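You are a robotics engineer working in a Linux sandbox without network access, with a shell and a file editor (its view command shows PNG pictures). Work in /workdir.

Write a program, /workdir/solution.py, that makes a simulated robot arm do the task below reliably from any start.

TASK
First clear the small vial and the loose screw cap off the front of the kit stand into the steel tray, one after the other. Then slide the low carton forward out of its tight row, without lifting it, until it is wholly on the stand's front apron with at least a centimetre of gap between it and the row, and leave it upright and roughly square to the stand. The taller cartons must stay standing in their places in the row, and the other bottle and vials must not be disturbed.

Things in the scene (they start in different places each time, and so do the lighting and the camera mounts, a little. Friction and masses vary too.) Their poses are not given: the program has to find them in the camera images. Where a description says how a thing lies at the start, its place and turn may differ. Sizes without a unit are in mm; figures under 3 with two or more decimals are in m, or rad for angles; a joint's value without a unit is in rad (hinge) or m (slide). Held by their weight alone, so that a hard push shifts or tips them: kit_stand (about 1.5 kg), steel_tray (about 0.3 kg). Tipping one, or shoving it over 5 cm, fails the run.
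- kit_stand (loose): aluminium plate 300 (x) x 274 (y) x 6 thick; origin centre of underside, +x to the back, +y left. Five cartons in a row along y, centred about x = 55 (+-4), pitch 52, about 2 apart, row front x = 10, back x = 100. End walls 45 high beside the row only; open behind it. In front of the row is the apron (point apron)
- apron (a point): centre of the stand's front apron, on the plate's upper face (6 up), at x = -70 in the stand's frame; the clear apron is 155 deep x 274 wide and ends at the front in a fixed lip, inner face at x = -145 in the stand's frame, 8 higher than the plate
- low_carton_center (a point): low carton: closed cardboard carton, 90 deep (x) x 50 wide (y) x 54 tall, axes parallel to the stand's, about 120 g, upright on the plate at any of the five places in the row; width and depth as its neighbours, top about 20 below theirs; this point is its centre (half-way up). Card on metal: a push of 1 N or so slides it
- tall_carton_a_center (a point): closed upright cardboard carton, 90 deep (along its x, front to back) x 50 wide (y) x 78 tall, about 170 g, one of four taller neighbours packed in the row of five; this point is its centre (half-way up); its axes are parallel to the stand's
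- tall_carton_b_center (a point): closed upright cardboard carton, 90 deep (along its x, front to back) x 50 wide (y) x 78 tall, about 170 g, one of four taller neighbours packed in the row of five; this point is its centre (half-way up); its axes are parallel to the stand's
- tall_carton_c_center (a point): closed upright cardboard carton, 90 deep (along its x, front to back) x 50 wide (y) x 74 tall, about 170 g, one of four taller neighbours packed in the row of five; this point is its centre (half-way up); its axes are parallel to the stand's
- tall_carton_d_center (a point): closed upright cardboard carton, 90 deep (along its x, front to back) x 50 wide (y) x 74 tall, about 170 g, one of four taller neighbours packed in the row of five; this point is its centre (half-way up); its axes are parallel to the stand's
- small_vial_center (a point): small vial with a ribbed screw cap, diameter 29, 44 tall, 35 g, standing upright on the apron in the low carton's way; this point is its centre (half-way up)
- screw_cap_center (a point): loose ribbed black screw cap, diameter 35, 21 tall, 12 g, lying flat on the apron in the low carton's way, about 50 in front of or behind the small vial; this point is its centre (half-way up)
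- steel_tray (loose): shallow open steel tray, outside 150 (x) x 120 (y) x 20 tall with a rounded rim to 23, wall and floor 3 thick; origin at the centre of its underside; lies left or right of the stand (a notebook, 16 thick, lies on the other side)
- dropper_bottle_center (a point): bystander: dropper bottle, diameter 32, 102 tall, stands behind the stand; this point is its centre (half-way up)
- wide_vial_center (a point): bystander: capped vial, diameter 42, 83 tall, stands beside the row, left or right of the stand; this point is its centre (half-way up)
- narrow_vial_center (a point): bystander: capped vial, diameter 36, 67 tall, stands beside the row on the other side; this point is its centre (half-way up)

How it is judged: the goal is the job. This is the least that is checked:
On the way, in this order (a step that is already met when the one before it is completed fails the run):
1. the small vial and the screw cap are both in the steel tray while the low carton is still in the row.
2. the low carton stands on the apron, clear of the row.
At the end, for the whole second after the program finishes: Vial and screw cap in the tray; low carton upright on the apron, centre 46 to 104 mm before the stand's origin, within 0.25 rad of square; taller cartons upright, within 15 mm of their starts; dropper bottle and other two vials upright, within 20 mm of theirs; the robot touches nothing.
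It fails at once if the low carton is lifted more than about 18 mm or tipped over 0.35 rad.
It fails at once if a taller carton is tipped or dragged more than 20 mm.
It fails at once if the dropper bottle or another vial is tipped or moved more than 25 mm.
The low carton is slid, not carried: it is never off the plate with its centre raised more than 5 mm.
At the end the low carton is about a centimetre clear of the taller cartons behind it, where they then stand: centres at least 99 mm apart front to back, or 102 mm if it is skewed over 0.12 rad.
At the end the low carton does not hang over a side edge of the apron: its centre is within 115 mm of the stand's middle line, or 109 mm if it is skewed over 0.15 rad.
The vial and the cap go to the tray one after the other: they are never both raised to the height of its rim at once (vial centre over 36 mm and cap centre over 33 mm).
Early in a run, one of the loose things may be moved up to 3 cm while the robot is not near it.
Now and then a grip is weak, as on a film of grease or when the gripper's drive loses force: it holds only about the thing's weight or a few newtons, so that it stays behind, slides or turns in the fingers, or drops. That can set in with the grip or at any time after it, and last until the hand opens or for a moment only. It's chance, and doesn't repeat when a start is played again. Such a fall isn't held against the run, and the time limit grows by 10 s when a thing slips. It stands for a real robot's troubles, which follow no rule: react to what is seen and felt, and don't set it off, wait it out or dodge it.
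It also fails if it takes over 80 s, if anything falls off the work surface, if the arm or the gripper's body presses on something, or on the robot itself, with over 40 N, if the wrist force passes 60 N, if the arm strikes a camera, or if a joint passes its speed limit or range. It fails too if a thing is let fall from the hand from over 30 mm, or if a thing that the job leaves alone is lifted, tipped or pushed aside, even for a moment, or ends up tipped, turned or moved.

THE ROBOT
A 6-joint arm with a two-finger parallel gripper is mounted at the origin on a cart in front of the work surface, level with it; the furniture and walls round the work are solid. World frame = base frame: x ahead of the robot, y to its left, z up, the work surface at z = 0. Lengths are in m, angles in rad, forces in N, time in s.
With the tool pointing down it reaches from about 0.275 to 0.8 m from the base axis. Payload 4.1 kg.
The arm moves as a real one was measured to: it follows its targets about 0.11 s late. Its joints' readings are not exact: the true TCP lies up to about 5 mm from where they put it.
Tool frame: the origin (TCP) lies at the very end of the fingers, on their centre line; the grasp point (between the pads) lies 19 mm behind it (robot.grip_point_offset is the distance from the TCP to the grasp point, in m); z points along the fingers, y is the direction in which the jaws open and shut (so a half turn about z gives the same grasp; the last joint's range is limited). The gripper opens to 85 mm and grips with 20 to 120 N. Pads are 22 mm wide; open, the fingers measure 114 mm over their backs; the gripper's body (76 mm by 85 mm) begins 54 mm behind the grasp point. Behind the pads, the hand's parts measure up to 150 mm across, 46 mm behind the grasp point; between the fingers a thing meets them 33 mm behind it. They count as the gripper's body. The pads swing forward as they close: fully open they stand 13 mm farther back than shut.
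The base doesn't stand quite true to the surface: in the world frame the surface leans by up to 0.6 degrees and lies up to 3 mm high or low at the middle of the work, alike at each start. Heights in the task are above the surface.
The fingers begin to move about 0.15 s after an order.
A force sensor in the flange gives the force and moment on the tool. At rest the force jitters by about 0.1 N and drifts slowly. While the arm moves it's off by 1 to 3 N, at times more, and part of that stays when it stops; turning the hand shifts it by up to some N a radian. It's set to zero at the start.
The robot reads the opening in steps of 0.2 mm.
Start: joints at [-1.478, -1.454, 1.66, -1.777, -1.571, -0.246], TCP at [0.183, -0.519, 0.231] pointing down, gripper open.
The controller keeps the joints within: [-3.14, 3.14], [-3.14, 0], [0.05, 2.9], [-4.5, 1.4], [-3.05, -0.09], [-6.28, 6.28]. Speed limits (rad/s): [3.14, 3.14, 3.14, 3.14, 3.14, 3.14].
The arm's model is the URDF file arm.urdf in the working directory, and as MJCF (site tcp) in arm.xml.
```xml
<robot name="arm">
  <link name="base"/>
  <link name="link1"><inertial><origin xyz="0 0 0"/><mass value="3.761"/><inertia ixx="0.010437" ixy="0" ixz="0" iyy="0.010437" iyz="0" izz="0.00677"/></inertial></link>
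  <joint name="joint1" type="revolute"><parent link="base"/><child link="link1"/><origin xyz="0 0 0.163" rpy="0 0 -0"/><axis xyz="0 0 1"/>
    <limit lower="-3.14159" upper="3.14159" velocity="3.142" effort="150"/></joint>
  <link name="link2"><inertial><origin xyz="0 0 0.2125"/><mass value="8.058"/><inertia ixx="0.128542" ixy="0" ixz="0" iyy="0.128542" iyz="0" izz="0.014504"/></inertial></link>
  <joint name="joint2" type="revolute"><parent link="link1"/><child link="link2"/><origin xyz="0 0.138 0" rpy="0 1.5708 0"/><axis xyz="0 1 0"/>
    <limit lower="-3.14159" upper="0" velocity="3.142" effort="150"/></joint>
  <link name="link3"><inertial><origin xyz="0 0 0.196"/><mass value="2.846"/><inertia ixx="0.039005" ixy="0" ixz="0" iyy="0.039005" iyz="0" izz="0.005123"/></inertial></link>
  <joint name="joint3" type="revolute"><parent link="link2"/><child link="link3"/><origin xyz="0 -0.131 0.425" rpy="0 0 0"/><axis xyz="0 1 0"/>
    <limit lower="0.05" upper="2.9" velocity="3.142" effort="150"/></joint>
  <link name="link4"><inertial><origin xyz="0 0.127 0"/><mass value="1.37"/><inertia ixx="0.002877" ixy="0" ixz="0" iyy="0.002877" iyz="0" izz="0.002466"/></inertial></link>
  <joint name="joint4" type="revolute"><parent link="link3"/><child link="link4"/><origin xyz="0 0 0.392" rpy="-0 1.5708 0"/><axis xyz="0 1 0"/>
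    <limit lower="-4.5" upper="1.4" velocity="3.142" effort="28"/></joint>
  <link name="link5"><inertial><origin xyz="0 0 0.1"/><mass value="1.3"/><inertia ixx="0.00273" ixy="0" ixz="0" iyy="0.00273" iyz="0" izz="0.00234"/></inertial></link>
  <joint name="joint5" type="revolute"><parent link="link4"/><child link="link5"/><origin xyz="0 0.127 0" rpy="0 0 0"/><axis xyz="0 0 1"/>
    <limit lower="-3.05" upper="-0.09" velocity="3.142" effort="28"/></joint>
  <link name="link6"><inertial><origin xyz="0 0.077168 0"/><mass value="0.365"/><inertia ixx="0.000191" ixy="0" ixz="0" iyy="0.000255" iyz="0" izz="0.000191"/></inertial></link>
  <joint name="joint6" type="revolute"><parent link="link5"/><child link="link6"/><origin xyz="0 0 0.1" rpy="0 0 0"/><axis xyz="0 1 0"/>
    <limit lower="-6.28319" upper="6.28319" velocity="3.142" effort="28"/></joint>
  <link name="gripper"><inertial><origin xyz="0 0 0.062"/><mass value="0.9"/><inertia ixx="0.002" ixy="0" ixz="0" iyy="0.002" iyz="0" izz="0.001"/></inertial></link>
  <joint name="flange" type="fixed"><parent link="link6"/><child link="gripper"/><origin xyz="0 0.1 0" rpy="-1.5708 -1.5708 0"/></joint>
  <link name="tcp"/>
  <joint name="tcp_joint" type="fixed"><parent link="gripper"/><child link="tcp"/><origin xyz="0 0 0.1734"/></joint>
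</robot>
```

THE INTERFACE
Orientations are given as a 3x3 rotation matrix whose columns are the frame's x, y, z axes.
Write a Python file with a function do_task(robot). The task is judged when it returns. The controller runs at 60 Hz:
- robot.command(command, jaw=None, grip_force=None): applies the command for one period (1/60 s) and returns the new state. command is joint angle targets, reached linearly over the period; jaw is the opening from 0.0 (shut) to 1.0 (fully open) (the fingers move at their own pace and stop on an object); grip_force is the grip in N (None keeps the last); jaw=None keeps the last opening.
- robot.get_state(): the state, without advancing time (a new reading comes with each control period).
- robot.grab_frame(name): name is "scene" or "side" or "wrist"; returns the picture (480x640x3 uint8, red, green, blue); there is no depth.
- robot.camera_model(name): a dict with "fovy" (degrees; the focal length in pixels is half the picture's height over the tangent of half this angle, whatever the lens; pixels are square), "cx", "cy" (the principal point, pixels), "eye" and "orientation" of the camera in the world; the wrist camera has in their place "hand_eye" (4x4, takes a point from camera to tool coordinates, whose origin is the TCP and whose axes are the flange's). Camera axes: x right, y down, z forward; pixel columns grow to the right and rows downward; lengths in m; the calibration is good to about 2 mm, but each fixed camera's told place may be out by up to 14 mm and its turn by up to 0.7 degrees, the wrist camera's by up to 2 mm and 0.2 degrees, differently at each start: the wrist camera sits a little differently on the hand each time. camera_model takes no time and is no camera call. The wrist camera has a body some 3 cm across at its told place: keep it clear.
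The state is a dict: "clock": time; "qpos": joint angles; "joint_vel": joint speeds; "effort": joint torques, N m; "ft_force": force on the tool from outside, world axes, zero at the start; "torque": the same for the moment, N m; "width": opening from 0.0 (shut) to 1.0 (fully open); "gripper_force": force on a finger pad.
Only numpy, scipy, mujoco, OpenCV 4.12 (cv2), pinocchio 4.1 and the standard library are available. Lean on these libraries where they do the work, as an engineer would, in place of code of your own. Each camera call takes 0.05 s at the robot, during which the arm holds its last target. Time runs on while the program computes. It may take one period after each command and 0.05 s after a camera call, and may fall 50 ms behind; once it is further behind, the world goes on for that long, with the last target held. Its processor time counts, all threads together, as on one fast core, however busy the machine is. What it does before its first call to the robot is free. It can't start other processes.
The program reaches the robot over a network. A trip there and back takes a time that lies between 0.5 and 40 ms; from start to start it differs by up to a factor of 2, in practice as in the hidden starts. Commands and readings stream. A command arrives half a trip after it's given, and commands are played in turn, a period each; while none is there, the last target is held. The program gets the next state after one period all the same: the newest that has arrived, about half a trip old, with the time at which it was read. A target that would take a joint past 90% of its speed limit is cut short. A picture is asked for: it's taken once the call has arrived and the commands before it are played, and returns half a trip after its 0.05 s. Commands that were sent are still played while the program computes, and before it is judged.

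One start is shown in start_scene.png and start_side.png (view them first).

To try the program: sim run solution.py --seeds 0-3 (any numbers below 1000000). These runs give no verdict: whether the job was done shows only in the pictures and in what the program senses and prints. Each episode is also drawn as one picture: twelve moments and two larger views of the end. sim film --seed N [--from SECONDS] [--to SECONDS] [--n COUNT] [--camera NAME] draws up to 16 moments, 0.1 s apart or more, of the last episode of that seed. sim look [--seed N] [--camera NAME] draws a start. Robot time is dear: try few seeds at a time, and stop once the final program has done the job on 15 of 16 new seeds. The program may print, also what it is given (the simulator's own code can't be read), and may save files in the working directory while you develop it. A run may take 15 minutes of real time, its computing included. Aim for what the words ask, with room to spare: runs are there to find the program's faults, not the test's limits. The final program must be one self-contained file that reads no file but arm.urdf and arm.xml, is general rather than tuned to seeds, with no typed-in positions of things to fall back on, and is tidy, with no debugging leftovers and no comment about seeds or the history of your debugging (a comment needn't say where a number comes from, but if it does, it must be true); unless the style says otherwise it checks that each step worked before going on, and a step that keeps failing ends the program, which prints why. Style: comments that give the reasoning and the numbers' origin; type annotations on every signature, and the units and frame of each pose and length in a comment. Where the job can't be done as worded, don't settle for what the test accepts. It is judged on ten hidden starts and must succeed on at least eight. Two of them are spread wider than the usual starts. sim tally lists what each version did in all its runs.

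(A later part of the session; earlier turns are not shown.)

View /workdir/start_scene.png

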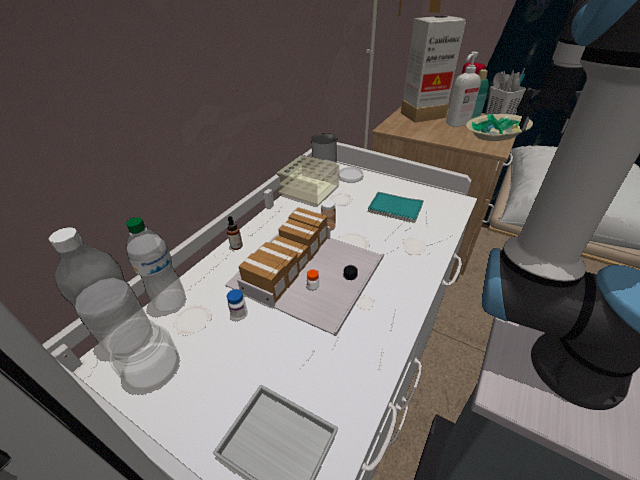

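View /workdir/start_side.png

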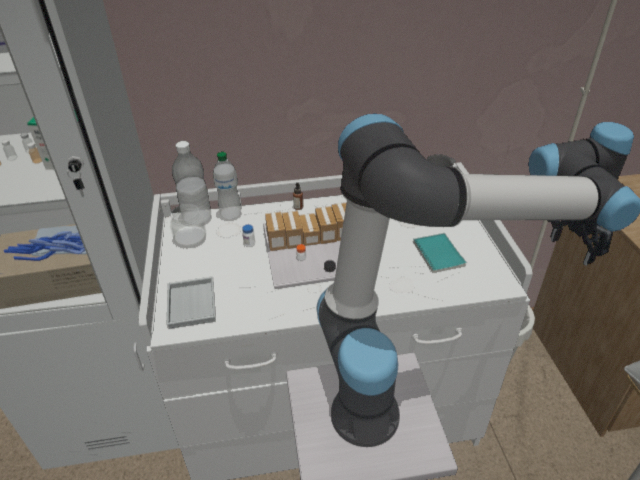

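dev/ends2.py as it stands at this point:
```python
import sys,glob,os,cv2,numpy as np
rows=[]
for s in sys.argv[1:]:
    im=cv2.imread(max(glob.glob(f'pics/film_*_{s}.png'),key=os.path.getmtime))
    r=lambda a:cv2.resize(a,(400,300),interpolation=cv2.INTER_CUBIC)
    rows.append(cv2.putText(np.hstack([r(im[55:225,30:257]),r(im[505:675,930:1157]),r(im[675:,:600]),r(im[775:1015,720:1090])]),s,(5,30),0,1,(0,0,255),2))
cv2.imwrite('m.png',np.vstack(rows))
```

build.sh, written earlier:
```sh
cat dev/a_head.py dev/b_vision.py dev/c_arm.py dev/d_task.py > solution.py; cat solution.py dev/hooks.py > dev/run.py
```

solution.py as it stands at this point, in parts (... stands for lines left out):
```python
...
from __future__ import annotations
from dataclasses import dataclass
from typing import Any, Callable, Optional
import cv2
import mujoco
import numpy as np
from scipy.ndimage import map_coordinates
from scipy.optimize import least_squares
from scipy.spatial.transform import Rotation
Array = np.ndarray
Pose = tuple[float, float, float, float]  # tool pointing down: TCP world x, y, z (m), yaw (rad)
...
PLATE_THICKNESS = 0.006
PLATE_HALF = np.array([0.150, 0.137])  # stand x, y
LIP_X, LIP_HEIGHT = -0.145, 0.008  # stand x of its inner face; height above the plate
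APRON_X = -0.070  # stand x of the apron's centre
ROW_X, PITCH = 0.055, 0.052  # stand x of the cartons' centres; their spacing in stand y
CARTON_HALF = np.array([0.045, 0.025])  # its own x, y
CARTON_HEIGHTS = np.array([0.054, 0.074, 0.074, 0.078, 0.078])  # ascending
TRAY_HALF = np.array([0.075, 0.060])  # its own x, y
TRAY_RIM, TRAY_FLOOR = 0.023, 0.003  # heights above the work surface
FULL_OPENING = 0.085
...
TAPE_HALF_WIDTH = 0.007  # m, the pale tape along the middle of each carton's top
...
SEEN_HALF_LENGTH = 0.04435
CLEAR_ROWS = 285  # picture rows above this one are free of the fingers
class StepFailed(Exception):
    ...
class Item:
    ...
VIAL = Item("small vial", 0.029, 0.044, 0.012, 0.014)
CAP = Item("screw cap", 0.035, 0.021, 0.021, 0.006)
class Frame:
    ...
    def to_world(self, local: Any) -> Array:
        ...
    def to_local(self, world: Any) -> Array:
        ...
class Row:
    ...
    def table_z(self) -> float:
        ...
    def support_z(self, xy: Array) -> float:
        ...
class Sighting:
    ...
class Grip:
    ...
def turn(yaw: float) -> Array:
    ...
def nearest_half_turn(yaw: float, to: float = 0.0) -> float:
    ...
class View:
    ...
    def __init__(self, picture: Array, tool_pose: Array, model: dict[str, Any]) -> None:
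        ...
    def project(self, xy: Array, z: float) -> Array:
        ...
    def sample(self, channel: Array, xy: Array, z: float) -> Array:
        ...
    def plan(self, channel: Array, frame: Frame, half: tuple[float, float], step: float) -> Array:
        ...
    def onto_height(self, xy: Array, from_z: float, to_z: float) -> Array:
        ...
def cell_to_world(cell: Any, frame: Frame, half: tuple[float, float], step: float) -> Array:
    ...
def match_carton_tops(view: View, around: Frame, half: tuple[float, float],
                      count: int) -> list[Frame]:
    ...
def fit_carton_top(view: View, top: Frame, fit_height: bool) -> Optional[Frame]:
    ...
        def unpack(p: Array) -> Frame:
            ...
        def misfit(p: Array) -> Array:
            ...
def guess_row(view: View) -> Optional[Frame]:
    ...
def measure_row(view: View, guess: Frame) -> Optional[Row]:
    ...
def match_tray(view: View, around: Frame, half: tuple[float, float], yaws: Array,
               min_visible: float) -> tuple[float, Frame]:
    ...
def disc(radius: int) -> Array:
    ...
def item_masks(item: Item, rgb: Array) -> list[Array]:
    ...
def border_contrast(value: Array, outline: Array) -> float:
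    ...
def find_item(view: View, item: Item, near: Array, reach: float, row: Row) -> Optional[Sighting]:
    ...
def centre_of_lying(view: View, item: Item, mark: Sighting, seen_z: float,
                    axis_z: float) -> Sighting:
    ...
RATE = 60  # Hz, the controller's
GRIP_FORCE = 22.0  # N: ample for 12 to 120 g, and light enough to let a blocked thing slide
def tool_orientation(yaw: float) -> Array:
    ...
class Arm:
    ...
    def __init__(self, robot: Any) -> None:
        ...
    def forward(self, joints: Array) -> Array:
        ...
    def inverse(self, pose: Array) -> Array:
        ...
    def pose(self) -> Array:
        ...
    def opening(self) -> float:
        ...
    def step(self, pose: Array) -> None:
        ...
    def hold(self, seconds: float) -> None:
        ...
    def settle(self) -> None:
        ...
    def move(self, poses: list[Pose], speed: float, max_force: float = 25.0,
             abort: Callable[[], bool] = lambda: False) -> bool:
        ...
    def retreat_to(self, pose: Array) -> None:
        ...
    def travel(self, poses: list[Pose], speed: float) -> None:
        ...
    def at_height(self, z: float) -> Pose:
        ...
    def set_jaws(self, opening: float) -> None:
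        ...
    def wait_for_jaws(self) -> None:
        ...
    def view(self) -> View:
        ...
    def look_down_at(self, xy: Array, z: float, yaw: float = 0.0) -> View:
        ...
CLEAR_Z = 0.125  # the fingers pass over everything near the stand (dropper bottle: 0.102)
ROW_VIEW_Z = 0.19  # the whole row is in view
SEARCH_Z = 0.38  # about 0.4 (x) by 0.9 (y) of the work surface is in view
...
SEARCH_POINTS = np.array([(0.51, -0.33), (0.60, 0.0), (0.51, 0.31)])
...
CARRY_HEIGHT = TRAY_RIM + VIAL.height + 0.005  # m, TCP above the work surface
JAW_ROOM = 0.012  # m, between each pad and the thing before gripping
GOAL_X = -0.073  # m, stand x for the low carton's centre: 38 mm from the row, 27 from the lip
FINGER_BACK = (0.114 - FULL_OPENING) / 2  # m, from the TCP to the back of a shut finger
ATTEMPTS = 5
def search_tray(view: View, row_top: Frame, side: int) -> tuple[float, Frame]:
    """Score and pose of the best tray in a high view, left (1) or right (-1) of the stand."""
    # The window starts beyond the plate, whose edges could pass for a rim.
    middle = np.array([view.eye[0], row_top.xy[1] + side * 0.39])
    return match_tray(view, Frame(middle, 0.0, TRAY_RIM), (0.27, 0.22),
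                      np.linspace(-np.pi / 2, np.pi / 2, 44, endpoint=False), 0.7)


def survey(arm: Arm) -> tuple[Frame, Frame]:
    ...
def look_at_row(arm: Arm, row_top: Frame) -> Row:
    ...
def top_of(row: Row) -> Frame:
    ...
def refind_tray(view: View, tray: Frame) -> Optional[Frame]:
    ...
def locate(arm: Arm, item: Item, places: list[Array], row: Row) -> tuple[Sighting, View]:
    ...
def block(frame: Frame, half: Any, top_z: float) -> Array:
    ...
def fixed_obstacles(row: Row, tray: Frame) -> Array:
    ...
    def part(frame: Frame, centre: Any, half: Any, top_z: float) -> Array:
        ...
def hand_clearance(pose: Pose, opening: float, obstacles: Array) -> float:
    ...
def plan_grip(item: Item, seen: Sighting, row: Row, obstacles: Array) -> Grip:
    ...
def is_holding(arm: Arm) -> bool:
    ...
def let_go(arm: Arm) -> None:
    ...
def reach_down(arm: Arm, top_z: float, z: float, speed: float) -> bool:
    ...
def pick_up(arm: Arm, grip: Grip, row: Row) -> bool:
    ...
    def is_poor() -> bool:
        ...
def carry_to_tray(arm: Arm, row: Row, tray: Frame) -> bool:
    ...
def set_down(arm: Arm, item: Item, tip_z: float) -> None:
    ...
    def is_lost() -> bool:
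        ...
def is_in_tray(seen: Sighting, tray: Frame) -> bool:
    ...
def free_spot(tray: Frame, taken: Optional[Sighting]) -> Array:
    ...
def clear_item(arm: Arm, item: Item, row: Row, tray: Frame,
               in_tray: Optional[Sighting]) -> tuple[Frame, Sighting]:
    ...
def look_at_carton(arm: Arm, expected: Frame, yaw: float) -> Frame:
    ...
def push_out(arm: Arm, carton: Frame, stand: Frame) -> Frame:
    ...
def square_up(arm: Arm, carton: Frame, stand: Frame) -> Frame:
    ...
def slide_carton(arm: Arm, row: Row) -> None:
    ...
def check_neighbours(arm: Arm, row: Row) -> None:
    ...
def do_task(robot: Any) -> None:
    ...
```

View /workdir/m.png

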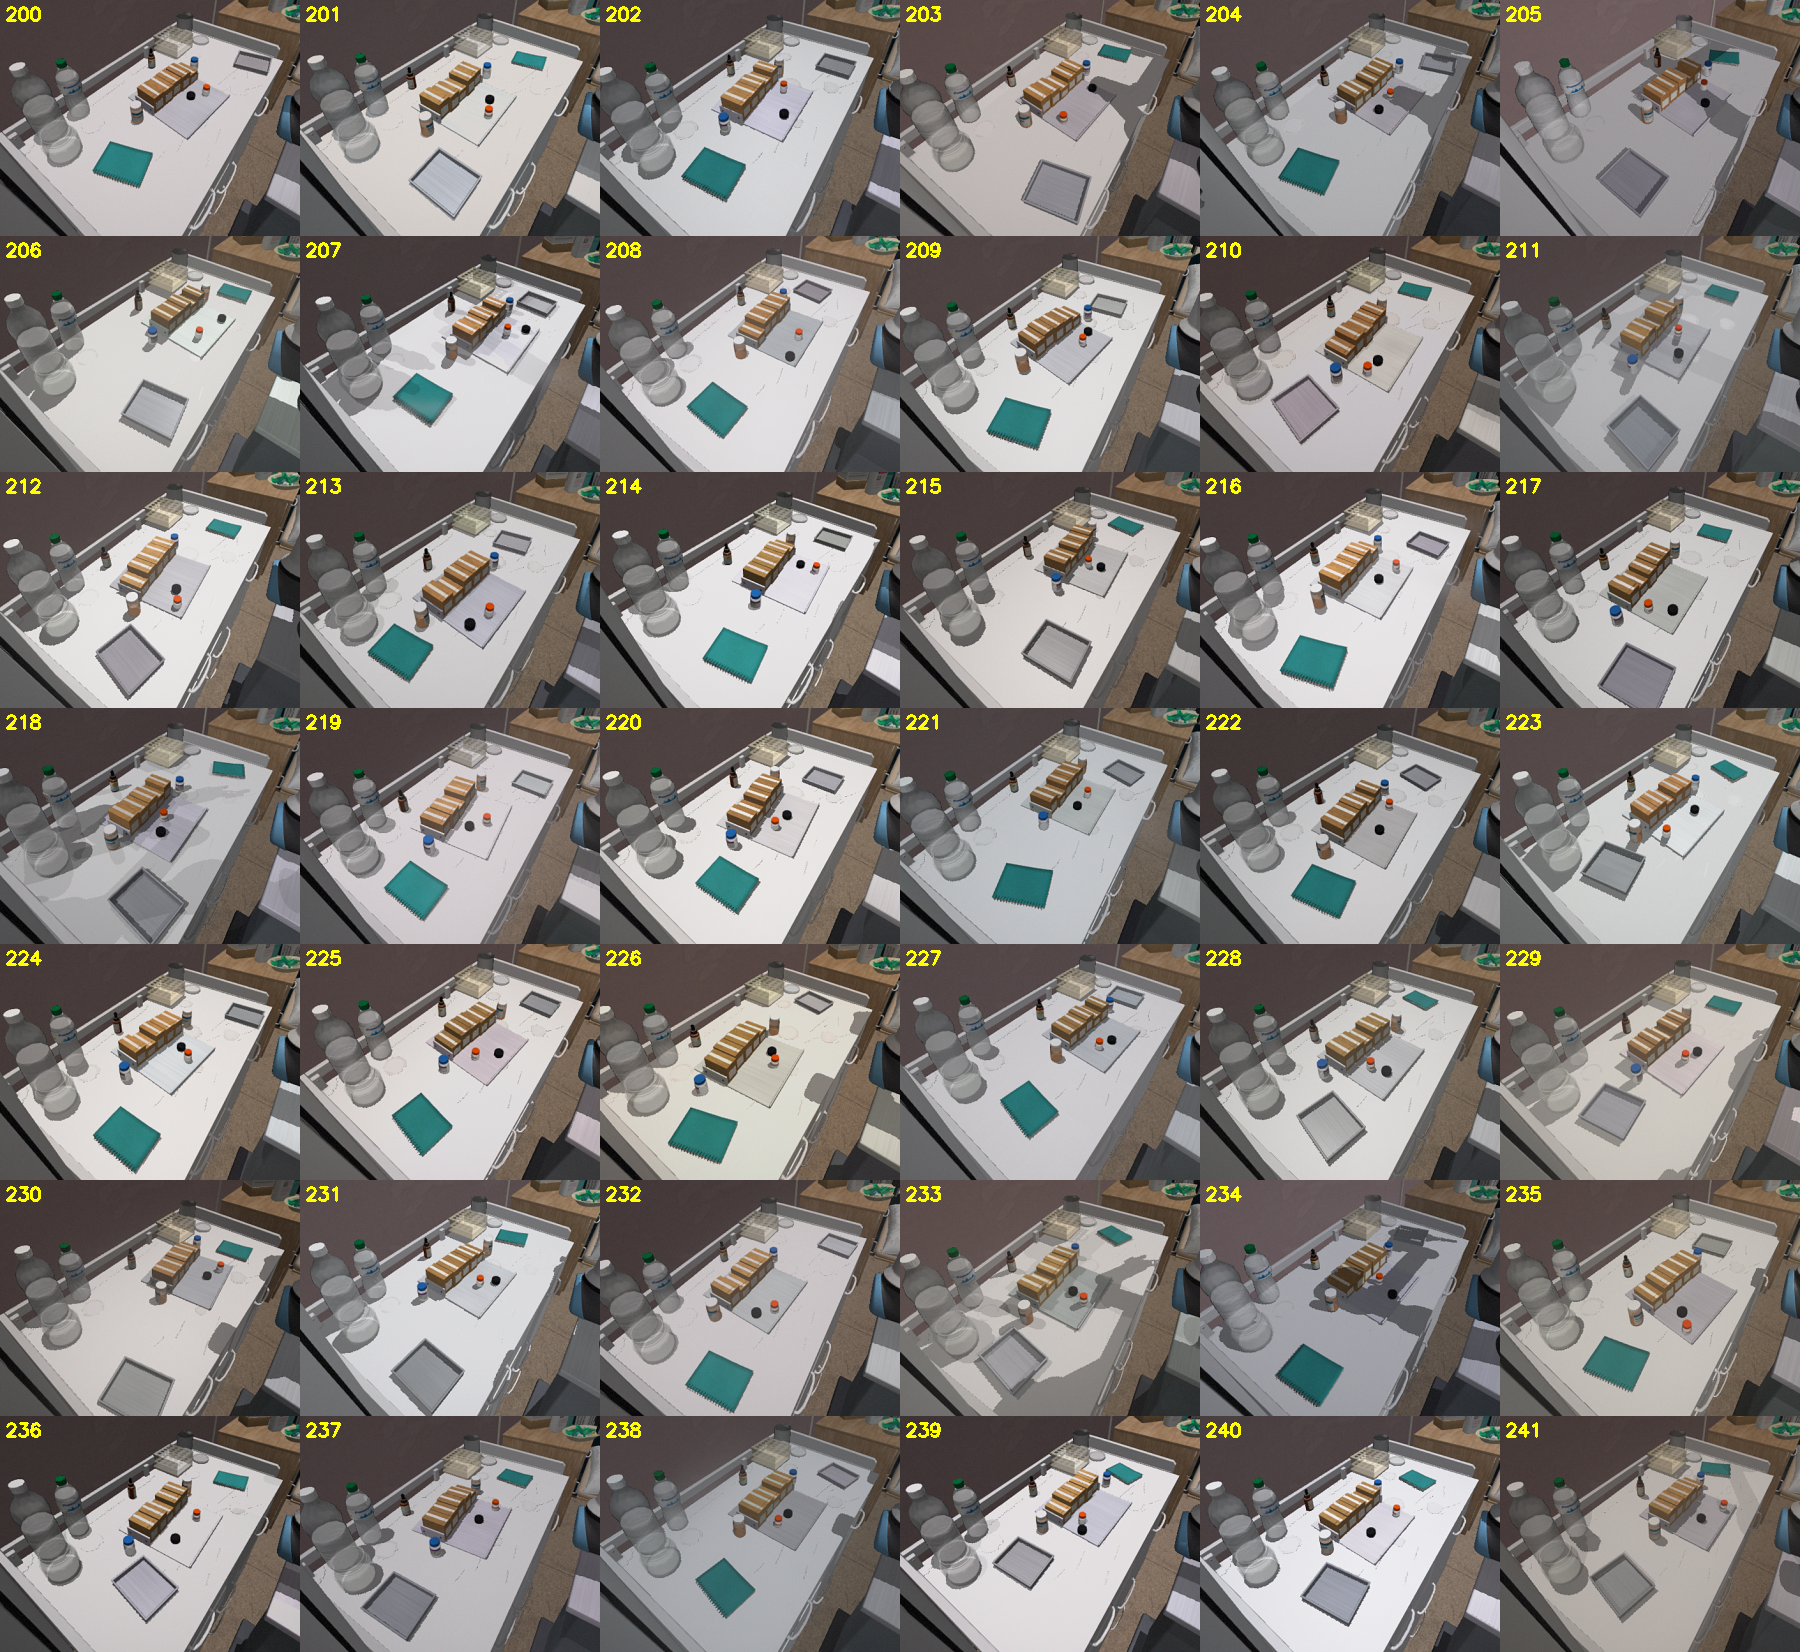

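```bash
cd /workdir; python3 - <<'E'
s=open('dev/d_task.py').read()
i=s.index("    # The window starts beyond the plate"); j=s.index("                      np.linspace(-np.pi / 2")
s=s[:i]+'''    # World y (m) of the window: from just beyond the plate, whose edges could pass for a rim, to
    # well past the point below the camera.
    near, far = row_top.xy[1] + side * 0.16, view.eye[1] + side * 0.27
    middle = np.array([view.eye[0], (near + far) / 2])
    return match_tray(view, Frame(middle, 0.0, TRAY_RIM), (0.27, abs(far - near) / 2),
'''+s[j:]
open('dev/d_task.py','w').write(s)
E
sh dev/build.sh; for s in 230 234 205 218 226 236; do sim run solution.py --seeds $s | grep -v -e drawn -e '^1 run' -e printed; done; python3 dev/ends2.py 230 234 205 218 226 236
```

View /workdir/m.png

```text
seed 230: ran (51.44 s, 0.15 s of it while the program computed)
  peaks (forces smoothed over 0.04 s; joint_speed as a share of its limit): {'wrist_N': 17.46, 'joint_speed': 0.57}
    low carton at stand x -73 mm, y -104 mm, skew -0.00 rad
    taller cartons moved by 0.4 mm at most
    done
seed 234: ran (48.73 s, 0.07 s of it while the program computed)
  peaks (forces smoothed over 0.04 s; joint_speed as a share of its limit): {'wrist_N': 11.59, 'joint_speed': 0.6}
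    low carton at stand x -71 mm, y 103 mm, skew 0.01 rad
    taller cartons moved by 0.4 mm at most
    done
seed 205: ran (58.05 s, 0.12 s of it while the program computed)
  peaks (forces smoothed over 0.04 s; joint_speed as a share of its limit): {'wrist_N': 18.73, 'joint_speed': 0.53}
    the grip on the small vial failed; looking for it again
    low carton at stand x -71 mm, y -52 mm, skew 0.00 rad
    taller cartons moved by 0.3 mm at most
    done
seed 218: ran (49.34 s, 0.1 s of it while the program computed)
  peaks (forces smoothed over 0.04 s; joint_speed as a share of its limit): {'wrist_N': 19.0, 'joint_speed': 0.52}
    low carton at stand x -72 mm, y -52 mm, skew -0.00 rad
    taller cartons moved by 0.3 mm at most
    done
seed 226: ran (56.48 s, 0.08 s of it while the program computed)
  peaks (forces smoothed over 0.04 s; joint_speed as a share of its limit): {'wrist_N': 13.72, 'joint_speed': 0.53}
    the grip on the small vial failed; looking for it again
    low carton at stand x -73 mm, y -104 mm, skew -0.01 rad
    taller cartons moved by 0.1 mm at most
    done
seed 236: ran (48.67 s, 0.07 s of it while the program computed)
  peaks (forces smoothed over 0.04 s; joint_speed as a share of its limit): {'wrist_N': 19.31, 'joint_speed': 0.55}
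    low carton at stand x -73 mm, y -0 mm, skew 0.00 rad
    taller cartons moved by 0.2 mm at most
    done
```

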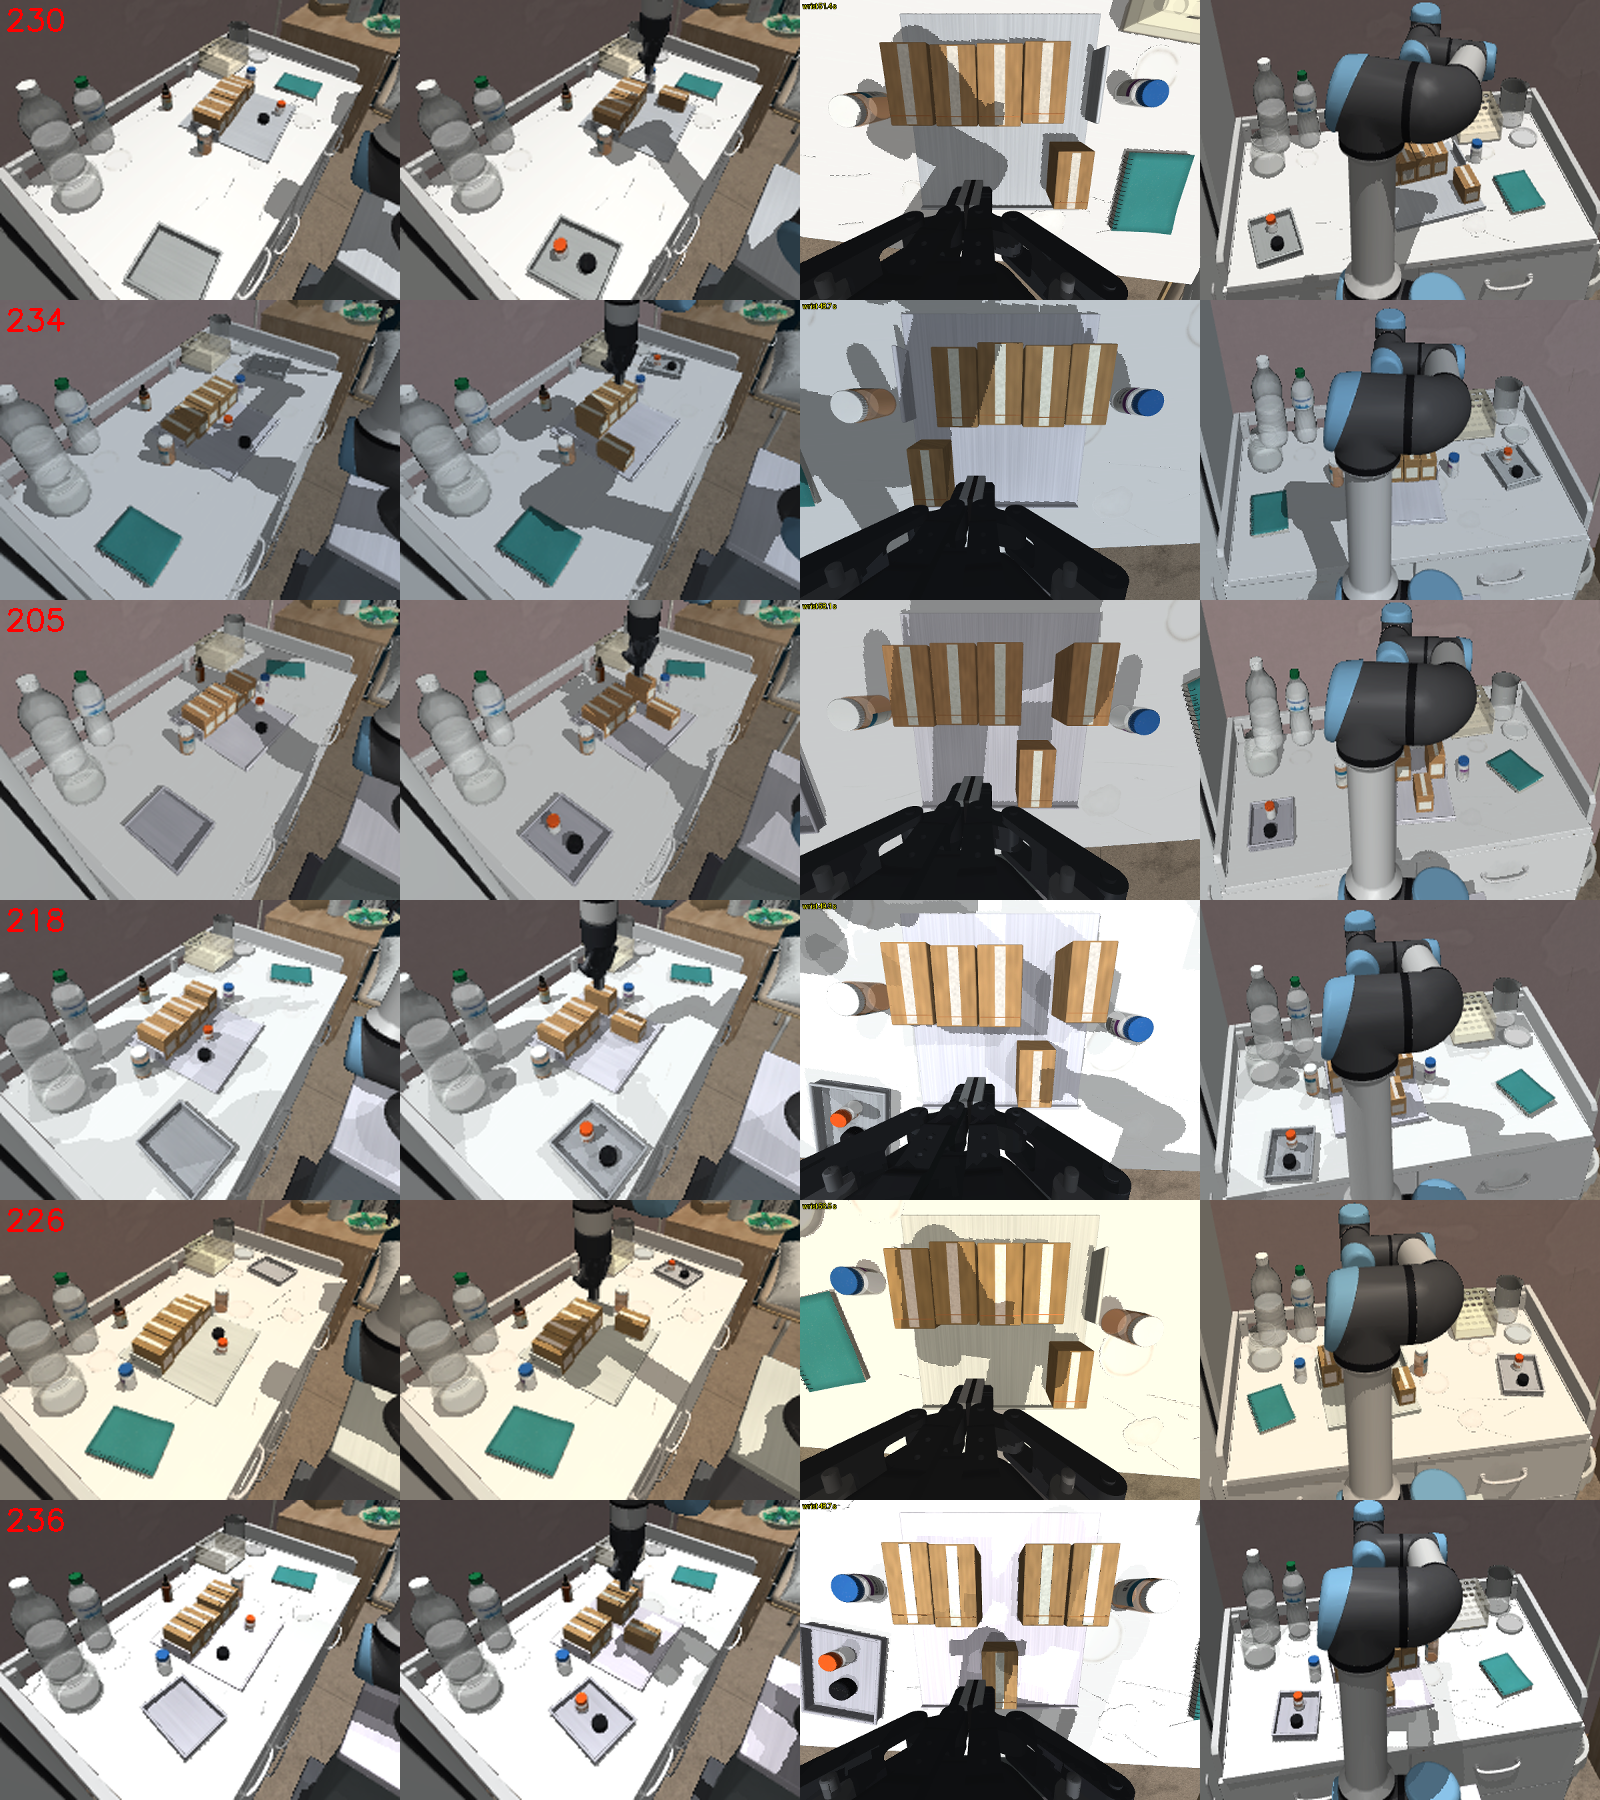

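```bash
cd /workdir; for s in 233 211 227 223 209; do sim run solution.py --seeds $s | grep -v -e drawn -e '^1 run' -e printed; done; python3 dev/ends2.py 233 211 227 223 209; cp m.png m2.png; sim run solution.py --seeds 300-304 | grep -v -e drawn -e printed; python3 dev/ends2.py 300 301 302 303 304
```

View /workdir/m2.png

View /workdir/m.png

```text
seed 233: ran (48.25 s, 0.07 s of it while the program computed)
  peaks (forces smoothed over 0.04 s; joint_speed as a share of its limit): {'wrist_N': 14.63, 'joint_speed': 0.57}
    low carton at stand x -73 mm, y 52 mm, skew 0.00 rad
    taller cartons moved by 0.2 mm at most
    done
seed 211: ran (49.72 s, 0.13 s of it while the program computed)
  peaks (forces smoothed over 0.04 s; joint_speed as a share of its limit): {'wrist_N': 15.84, 'joint_speed': 0.54}
    low carton at stand x -71 mm, y 0 mm, skew 0.00 rad
    taller cartons moved by 0.2 mm at most
    done
seed 227: ran (48.44 s, 0.05 s of it while the program computed)
  peaks (forces smoothed over 0.04 s; joint_speed as a share of its limit): {'wrist_N': 12.39, 'joint_speed': 0.55}
    low carton at stand x -72 mm, y -52 mm, skew 0.00 rad
    taller cartons moved by 0.2 mm at most
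    done
seed 223: ran (49.32 s, 0.12 s of it while the program computed)
  peaks (forces smoothed over 0.04 s; joint_speed as a share of its limit): {'wrist_N': 13.55, 'joint_speed': 0.54}
    low carton at stand x -73 mm, y -0 mm, skew 0.01 rad
    taller cartons moved by 0.3 mm at most
    done
seed 209: ran (47.38 s, 0.09 s of it while the program computed)
  peaks (forces smoothed over 0.04 s; joint_speed as a share of its limit): {'wrist_N': 20.09, 'joint_speed': 0.52}
    low carton at stand x -72 mm, y -104 mm, skew 0.00 rad
    taller cartons moved by 0.1 mm at most
    done
seed 300: ran (47.41 s, 0.07 s of it while the program computed)
  peaks (forces smoothed over 0.04 s; joint_speed as a share of its limit): {'wrist_N': 14.36, 'joint_speed': 0.54}
    low carton at stand x -73 mm, y -104 mm, skew 0.00 rad
    taller cartons moved by 0.1 mm at most
    done
seed 301: ran (50.53 s, 0.14 s of it while the program computed)
  peaks (forces smoothed over 0.04 s; joint_speed as a share of its limit): {'wrist_N': 13.74, 'joint_speed': 0.58}
    low carton at stand x -73 mm, y 52 mm, skew 0.00 rad
    taller cartons moved by 0.3 mm at most
    done
seed 302: ran (54.84 s, 0.09 s of it while the program computed)
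  peaks (forces smoothed over 0.04 s; joint_speed as a share of its limit): {'wrist_N': 15.33, 'joint_speed': 0.53}
    the grip on the small vial failed; looking for it again
    low carton at stand x -74 mm, y -52 mm, skew 0.00 rad
    taller cartons moved by 0.1 mm at most
    done
seed 303: ran (57.68 s, 0.07 s of it while the program computed)
  peaks (forces smoothed over 0.04 s; joint_speed as a share of its limit): {'wrist_N': 18.96, 'joint_speed': 0.6}
    the grip on the small vial failed; looking for it again
    low carton at stand x -71 mm, y 104 mm, skew -0.00 rad
    taller cartons moved by 0.3 mm at most
    done
seed 304: ran (64.61 s, 0.08 s of it while the program computed)
  peaks (forces smoothed over 0.04 s; joint_speed as a share of its limit): {'wrist_N': 19.43, 'joint_speed': 0.52}
    the grip on the screw cap failed; looking for it again
    the grip on the screw cap failed; looking for it again
    low carton at stand x -71 mm, y -52 mm, skew 0.00 rad
    taller cartons moved by 0.3 mm at most
    done
5 run
```

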